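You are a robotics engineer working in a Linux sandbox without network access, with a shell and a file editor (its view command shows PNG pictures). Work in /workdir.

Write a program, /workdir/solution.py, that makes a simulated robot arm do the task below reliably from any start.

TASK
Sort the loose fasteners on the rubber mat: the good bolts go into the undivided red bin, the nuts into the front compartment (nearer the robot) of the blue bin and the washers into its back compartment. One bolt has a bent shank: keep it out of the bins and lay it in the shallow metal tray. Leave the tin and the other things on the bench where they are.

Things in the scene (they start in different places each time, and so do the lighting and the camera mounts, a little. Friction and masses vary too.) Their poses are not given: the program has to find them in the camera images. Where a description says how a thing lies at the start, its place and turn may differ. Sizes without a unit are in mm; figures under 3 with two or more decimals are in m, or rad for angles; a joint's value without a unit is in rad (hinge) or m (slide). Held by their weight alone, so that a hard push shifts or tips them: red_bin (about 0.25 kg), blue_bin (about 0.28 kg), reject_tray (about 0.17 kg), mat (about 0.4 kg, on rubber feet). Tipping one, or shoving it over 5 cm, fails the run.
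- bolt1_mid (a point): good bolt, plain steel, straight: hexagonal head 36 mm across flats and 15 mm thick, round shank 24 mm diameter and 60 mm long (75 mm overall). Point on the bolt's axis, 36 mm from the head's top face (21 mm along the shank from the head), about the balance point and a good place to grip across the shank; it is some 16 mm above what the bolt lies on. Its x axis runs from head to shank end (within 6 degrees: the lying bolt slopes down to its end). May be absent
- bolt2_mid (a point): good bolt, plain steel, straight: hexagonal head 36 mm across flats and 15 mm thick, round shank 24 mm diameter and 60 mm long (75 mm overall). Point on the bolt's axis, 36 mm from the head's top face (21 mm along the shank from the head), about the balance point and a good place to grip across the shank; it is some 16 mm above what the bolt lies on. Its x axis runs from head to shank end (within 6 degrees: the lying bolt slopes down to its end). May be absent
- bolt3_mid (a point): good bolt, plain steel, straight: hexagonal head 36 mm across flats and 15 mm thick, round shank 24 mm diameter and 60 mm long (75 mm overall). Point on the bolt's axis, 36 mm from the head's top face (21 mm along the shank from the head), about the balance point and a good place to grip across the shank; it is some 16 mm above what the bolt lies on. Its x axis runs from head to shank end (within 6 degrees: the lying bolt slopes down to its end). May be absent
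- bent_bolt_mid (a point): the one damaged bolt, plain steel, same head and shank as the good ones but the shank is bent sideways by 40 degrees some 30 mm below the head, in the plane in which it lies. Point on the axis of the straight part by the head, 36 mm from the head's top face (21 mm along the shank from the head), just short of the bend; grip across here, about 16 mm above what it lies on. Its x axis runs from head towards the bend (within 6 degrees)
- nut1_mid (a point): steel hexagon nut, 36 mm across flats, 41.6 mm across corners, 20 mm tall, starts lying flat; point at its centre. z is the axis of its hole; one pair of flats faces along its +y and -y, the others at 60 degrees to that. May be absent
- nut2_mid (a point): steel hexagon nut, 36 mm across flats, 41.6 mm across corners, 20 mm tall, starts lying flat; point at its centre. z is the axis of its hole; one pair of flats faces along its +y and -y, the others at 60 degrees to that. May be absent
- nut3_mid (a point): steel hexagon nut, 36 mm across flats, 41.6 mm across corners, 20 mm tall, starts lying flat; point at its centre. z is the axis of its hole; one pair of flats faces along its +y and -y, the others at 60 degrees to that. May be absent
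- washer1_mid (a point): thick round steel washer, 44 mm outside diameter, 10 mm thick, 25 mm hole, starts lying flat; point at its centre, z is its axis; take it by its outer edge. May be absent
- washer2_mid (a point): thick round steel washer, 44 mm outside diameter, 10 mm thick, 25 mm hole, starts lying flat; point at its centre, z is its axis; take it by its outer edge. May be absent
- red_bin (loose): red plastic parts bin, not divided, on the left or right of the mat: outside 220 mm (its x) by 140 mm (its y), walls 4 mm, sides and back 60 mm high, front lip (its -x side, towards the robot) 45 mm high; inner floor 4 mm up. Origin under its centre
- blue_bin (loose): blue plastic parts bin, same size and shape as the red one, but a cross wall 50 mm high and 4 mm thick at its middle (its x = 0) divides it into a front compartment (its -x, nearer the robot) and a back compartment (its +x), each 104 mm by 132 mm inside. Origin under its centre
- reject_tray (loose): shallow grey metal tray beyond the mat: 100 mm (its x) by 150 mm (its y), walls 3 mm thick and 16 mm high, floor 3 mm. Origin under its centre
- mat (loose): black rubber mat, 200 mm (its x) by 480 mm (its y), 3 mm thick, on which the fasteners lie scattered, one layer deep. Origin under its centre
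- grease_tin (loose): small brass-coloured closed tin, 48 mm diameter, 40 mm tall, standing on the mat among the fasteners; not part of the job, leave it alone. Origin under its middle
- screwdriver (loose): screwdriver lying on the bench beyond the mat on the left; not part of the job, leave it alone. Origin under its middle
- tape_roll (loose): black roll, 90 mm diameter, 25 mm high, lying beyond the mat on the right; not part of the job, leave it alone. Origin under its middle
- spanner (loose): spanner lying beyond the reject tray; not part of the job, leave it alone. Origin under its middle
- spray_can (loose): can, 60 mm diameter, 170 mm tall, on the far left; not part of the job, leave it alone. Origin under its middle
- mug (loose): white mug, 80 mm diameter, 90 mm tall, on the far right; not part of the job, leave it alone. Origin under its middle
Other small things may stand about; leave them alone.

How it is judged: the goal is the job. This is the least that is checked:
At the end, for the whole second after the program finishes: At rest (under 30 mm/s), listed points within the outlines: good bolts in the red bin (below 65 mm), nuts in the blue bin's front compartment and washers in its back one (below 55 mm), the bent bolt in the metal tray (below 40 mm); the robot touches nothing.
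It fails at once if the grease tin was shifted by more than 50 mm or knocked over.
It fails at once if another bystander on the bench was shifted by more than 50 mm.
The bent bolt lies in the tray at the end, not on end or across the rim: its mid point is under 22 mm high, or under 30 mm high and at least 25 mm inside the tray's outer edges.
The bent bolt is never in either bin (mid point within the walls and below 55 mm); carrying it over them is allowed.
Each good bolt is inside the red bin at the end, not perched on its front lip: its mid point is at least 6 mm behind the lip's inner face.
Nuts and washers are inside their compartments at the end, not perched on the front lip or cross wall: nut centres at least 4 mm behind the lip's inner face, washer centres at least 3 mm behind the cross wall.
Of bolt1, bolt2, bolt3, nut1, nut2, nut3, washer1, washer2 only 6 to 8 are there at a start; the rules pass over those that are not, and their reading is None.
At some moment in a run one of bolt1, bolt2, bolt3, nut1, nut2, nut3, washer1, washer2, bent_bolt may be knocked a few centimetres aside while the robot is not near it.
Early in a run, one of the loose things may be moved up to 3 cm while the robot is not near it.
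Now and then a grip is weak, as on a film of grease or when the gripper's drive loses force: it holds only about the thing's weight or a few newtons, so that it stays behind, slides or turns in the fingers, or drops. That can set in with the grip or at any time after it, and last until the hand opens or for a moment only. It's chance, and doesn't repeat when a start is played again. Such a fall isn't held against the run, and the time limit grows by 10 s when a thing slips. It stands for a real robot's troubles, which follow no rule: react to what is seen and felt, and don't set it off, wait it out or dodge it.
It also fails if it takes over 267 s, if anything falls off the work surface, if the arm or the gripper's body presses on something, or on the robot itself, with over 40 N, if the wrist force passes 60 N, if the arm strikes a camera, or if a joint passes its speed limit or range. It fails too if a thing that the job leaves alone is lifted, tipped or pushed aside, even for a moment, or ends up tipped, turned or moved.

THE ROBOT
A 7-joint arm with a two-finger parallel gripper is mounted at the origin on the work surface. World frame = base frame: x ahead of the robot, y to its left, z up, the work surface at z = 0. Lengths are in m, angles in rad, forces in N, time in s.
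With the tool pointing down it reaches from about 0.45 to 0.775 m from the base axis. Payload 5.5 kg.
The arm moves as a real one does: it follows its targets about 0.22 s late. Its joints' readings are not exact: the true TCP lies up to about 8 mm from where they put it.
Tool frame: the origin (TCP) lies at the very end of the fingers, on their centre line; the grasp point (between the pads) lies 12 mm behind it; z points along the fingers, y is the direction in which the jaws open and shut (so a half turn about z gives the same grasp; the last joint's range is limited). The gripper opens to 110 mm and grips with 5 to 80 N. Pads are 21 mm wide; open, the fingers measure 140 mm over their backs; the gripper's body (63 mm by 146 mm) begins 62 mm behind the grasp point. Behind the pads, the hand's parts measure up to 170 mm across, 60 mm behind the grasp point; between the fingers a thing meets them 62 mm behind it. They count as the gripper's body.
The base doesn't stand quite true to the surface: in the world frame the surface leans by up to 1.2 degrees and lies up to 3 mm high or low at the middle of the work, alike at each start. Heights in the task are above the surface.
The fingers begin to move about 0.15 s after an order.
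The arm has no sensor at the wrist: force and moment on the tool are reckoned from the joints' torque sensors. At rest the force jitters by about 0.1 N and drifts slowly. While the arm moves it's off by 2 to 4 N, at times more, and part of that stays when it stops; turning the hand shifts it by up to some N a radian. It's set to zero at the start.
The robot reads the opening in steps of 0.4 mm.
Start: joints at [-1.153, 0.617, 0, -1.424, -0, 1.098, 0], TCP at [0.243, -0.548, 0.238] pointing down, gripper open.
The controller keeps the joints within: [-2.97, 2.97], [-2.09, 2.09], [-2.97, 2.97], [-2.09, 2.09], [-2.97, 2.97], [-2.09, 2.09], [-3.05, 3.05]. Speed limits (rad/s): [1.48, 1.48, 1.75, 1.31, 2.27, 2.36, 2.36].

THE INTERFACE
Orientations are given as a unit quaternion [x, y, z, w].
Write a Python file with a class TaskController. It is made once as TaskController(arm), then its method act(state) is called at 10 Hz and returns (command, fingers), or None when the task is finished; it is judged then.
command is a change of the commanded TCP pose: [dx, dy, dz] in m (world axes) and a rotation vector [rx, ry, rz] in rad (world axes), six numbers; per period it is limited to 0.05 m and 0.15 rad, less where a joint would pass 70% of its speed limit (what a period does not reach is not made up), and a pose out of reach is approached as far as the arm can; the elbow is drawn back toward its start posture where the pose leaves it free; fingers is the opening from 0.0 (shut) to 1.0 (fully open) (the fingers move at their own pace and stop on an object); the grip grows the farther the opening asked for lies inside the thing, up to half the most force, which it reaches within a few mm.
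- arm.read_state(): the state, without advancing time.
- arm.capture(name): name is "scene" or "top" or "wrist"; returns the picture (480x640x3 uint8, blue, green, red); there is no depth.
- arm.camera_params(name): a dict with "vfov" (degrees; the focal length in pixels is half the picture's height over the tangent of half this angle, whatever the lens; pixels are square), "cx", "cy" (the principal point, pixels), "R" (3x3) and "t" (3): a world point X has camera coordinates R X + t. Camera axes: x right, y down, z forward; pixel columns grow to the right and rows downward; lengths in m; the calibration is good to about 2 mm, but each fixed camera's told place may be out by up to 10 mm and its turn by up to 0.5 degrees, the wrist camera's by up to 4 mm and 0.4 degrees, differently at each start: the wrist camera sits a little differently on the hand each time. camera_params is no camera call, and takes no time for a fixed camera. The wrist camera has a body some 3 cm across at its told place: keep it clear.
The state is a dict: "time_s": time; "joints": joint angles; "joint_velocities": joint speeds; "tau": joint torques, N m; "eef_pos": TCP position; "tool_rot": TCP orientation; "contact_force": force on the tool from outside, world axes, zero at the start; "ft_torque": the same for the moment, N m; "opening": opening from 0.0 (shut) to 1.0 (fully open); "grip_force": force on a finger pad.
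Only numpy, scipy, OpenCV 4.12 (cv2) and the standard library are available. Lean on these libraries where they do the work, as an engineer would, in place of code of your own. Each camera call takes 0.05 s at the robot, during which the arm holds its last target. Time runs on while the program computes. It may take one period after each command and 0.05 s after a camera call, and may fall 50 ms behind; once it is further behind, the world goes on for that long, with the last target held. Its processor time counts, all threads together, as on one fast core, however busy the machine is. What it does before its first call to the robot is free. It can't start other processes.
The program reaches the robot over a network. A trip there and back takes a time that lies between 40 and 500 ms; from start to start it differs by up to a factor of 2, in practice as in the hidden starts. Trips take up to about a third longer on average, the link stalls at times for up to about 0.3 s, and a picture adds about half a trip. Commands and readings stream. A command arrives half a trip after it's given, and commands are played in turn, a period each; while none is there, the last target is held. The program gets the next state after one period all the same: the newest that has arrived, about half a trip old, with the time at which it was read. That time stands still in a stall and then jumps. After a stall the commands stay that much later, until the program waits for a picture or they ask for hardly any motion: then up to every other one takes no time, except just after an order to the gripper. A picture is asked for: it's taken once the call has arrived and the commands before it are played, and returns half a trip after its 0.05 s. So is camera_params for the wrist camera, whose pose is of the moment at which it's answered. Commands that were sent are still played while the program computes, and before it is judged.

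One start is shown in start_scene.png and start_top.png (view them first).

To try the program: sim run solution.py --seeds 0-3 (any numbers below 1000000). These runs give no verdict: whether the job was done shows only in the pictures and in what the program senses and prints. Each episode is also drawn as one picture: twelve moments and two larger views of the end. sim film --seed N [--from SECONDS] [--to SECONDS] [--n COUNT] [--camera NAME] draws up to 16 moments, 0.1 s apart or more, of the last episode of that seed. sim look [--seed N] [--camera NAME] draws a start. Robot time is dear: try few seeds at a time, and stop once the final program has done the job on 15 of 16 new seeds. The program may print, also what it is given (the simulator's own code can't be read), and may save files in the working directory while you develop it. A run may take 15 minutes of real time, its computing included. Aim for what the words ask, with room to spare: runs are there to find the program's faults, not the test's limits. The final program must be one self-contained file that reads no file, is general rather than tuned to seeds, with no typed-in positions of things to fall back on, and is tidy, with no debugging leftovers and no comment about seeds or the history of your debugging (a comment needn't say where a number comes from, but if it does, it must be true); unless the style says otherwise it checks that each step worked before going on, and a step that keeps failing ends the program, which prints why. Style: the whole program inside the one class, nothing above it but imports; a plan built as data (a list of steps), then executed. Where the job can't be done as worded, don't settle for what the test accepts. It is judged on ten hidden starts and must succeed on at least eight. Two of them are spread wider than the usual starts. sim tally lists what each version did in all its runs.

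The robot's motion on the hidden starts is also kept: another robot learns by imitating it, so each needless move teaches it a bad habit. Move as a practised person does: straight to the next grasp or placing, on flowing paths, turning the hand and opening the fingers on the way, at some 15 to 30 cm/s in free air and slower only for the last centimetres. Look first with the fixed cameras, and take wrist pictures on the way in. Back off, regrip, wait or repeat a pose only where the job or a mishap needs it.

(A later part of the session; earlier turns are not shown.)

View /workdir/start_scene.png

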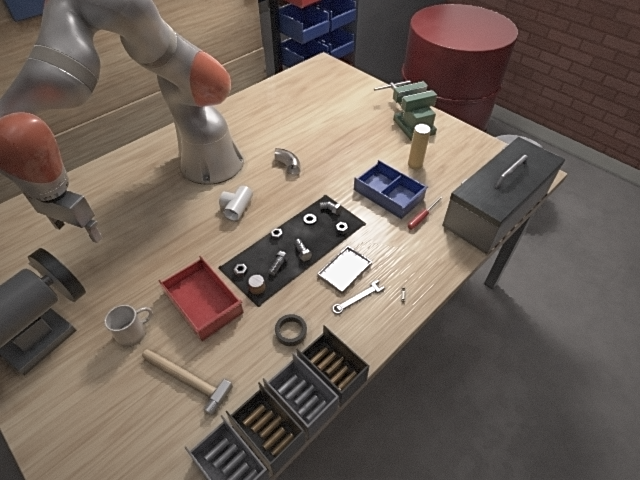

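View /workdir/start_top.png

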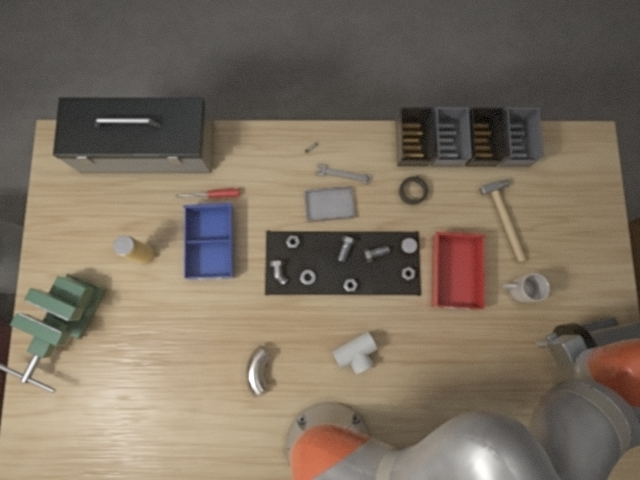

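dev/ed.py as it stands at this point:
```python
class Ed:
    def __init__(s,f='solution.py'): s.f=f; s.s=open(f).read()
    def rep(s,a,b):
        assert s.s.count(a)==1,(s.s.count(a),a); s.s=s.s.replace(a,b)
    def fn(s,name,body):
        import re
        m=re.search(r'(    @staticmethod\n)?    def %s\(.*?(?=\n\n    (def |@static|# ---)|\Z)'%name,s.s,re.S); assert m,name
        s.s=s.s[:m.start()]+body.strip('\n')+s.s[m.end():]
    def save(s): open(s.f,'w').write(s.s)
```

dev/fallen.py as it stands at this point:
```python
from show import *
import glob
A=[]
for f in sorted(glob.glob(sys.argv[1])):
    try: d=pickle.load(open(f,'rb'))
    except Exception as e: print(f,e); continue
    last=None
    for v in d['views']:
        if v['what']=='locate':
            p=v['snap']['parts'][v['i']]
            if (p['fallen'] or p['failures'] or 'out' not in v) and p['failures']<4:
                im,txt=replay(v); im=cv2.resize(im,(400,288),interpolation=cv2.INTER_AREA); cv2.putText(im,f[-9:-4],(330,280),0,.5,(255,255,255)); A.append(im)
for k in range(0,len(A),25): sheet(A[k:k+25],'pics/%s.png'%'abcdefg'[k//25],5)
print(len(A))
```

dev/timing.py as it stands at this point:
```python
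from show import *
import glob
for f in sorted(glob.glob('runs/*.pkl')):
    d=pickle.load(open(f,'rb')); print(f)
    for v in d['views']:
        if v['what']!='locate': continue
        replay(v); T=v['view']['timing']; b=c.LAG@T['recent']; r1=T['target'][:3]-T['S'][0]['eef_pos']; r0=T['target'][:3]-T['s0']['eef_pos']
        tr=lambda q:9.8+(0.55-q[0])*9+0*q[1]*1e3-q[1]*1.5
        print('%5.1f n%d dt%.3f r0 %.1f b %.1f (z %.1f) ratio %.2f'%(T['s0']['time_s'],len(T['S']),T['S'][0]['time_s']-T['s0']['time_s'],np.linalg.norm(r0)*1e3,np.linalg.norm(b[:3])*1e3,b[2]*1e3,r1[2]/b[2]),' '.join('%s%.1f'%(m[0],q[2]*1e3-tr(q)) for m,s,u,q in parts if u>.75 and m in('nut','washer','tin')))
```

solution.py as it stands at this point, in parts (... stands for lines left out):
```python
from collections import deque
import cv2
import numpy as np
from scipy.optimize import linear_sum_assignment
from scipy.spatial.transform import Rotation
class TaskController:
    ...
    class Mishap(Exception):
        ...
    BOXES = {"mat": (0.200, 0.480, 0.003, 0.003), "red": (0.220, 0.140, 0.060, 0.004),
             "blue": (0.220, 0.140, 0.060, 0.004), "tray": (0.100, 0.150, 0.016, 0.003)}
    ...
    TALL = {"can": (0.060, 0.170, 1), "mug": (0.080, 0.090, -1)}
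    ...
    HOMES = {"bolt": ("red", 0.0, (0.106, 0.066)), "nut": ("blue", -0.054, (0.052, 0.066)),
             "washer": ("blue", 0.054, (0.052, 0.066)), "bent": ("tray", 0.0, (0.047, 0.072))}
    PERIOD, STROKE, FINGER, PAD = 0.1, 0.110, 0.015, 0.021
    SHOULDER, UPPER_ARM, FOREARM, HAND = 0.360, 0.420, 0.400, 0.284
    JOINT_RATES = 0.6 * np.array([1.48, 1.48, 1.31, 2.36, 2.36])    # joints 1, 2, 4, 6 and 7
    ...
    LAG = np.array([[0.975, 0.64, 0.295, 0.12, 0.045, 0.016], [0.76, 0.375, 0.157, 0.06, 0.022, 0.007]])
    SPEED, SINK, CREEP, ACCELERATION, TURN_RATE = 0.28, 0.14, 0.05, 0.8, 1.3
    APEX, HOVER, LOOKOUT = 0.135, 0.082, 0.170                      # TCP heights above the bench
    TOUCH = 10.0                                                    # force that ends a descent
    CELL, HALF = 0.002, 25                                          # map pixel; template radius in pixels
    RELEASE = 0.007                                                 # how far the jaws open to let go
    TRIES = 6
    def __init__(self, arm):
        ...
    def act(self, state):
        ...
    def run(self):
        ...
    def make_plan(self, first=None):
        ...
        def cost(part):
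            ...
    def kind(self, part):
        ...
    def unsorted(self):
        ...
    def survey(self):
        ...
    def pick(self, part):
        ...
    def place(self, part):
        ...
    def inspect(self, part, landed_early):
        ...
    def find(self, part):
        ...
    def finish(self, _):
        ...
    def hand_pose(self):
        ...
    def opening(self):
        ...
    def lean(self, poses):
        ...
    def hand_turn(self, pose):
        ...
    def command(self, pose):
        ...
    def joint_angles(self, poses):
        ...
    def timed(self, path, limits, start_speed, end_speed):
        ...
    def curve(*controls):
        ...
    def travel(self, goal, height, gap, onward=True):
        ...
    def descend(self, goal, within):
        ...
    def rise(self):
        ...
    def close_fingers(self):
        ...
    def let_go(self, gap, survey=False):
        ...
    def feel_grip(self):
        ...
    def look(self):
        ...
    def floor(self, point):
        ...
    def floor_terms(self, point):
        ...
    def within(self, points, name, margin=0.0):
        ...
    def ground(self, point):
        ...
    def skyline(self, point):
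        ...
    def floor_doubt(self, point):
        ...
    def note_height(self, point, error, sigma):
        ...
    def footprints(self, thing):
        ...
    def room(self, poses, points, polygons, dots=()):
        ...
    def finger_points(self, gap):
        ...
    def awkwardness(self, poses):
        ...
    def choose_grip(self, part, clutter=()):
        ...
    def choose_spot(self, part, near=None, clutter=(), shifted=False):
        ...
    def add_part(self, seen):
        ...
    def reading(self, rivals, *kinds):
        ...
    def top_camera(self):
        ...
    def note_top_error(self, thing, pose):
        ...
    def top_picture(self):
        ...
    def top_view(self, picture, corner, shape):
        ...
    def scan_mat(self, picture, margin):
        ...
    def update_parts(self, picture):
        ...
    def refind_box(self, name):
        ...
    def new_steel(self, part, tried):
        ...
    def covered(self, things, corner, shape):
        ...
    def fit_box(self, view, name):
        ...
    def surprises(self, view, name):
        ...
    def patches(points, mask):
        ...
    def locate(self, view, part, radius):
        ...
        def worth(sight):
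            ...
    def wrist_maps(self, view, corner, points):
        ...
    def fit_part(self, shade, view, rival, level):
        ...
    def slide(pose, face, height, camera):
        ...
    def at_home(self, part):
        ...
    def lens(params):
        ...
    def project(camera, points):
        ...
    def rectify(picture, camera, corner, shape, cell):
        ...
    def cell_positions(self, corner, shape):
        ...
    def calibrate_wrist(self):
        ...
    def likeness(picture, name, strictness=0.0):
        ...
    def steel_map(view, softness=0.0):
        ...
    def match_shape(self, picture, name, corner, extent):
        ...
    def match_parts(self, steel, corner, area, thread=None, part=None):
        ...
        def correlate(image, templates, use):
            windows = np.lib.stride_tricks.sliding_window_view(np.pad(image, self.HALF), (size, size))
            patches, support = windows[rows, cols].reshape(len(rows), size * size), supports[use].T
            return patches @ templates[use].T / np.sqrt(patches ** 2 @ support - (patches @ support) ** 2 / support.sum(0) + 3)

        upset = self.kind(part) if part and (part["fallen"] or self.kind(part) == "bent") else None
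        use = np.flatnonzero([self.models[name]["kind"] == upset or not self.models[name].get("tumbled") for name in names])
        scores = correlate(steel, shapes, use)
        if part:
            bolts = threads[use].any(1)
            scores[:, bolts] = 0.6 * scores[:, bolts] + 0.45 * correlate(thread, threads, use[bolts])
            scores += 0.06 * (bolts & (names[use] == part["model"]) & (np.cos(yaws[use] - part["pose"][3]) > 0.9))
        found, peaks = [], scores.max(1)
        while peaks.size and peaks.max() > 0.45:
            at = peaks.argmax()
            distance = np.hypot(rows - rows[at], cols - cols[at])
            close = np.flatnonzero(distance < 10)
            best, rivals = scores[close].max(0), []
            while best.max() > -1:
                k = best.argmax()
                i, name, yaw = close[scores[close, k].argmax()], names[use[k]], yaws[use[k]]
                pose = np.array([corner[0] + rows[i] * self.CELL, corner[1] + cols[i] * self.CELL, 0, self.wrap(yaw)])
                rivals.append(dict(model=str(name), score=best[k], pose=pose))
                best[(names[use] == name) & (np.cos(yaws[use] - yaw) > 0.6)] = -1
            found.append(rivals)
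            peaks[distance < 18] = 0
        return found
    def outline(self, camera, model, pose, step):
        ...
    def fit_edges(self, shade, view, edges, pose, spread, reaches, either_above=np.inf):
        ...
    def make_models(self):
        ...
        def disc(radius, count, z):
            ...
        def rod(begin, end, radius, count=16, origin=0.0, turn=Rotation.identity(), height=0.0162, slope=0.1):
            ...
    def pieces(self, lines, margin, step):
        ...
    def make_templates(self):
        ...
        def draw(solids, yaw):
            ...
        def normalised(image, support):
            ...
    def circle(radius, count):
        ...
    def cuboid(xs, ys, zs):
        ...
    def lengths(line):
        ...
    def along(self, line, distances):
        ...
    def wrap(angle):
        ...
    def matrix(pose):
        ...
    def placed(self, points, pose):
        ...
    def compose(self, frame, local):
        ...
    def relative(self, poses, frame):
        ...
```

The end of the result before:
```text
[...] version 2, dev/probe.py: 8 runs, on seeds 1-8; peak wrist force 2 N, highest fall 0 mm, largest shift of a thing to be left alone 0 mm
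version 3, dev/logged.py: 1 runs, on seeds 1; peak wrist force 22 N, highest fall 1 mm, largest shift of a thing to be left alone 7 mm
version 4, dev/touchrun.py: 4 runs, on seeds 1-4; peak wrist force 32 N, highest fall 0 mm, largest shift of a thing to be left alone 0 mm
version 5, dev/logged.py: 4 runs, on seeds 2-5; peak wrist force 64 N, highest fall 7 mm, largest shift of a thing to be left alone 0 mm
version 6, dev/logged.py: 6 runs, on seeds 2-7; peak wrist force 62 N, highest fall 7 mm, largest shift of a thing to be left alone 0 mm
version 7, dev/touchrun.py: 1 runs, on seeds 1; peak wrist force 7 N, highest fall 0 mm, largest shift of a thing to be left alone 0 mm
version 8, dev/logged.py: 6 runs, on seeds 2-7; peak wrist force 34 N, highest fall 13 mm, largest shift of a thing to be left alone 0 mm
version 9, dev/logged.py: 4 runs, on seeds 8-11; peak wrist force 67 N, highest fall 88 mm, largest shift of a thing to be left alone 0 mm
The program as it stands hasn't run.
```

```bash
cd /workdir && export OPENBLAS_NUM_THREADS=1 && PYTHONPATH=dev python3 - <<'E'
from ed import Ed
e=Ed()
e.rep("""            peaks[distance < 18] = 0
""","""            spanned = self.covered(rivals[:1], corner, steel.shape, 0.012)
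            peaks[(distance < 17) | spanned[rows, cols]] = 0
""")
e.fn('covered','''
    def covered(self, things, corner, shape, margin=0.008):
        """Map cells that lie on the things or within `margin` of them."""
        mask = np.zeros(shape, np.uint8)
        for polygon in (polygon for thing in things for polygon in self.footprints(thing)):
            cv2.fillConvexPoly(mask, cv2.convexHull(np.int32(np.round((polygon - corner[:2])[:, ::-1] / self.CELL))), 1)
        return cv2.dilate(mask, cv2.getStructuringElement(cv2.MORPH_ELLIPSE, (2 * round(margin / self.CELL) + 1,) * 2)) > 0
''')
e.rep("""            scores[:, bolts] = 0.6 * scores[:, bolts] + 0.45 * correlate(thread, threads, use[bolts])
""","""            scores[:, bolts] = 0.6 * scores[:, bolts] + 0.45 * correlate(thread, threads, use[bolts])
            edgewise = np.char.endswith(names[use], "on edge")
            scores[:, edgewise] -= np.maximum(cv2.blur(thread, (7, 7))[rows, cols, None] - 0.3, 0)
""")
e.save()
E
cd dev && python3 - <<'E'
import os; os.chdir('/workdir')
E
cd /workdir; PYTHONPATH=dev python3 dev/surv.py 1 30; PYTHONPATH=dev python3 dev/fallen.py 'runs/*.pkl'
```

```text
Traceback (most recent call last):
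  File "/workdir/dev/surv.py", line 1, in <module>
    from show import *
  File "/workdir/dev/show.py", line 1, in <module>
    import sys,pickle,numpy as np,cv2,copy,time,importlib.util
ModuleNotFoundError: No module named 'cv2'
Traceback (most recent call last):
  File "/workdir/dev/fallen.py", line 1, in <module>
    from show import *
  File "/workdir/dev/show.py", line 1, in <module>
    import sys,pickle,numpy as np,cv2,copy,time,importlib.util
ModuleNotFoundError: No module named 'cv2'
```

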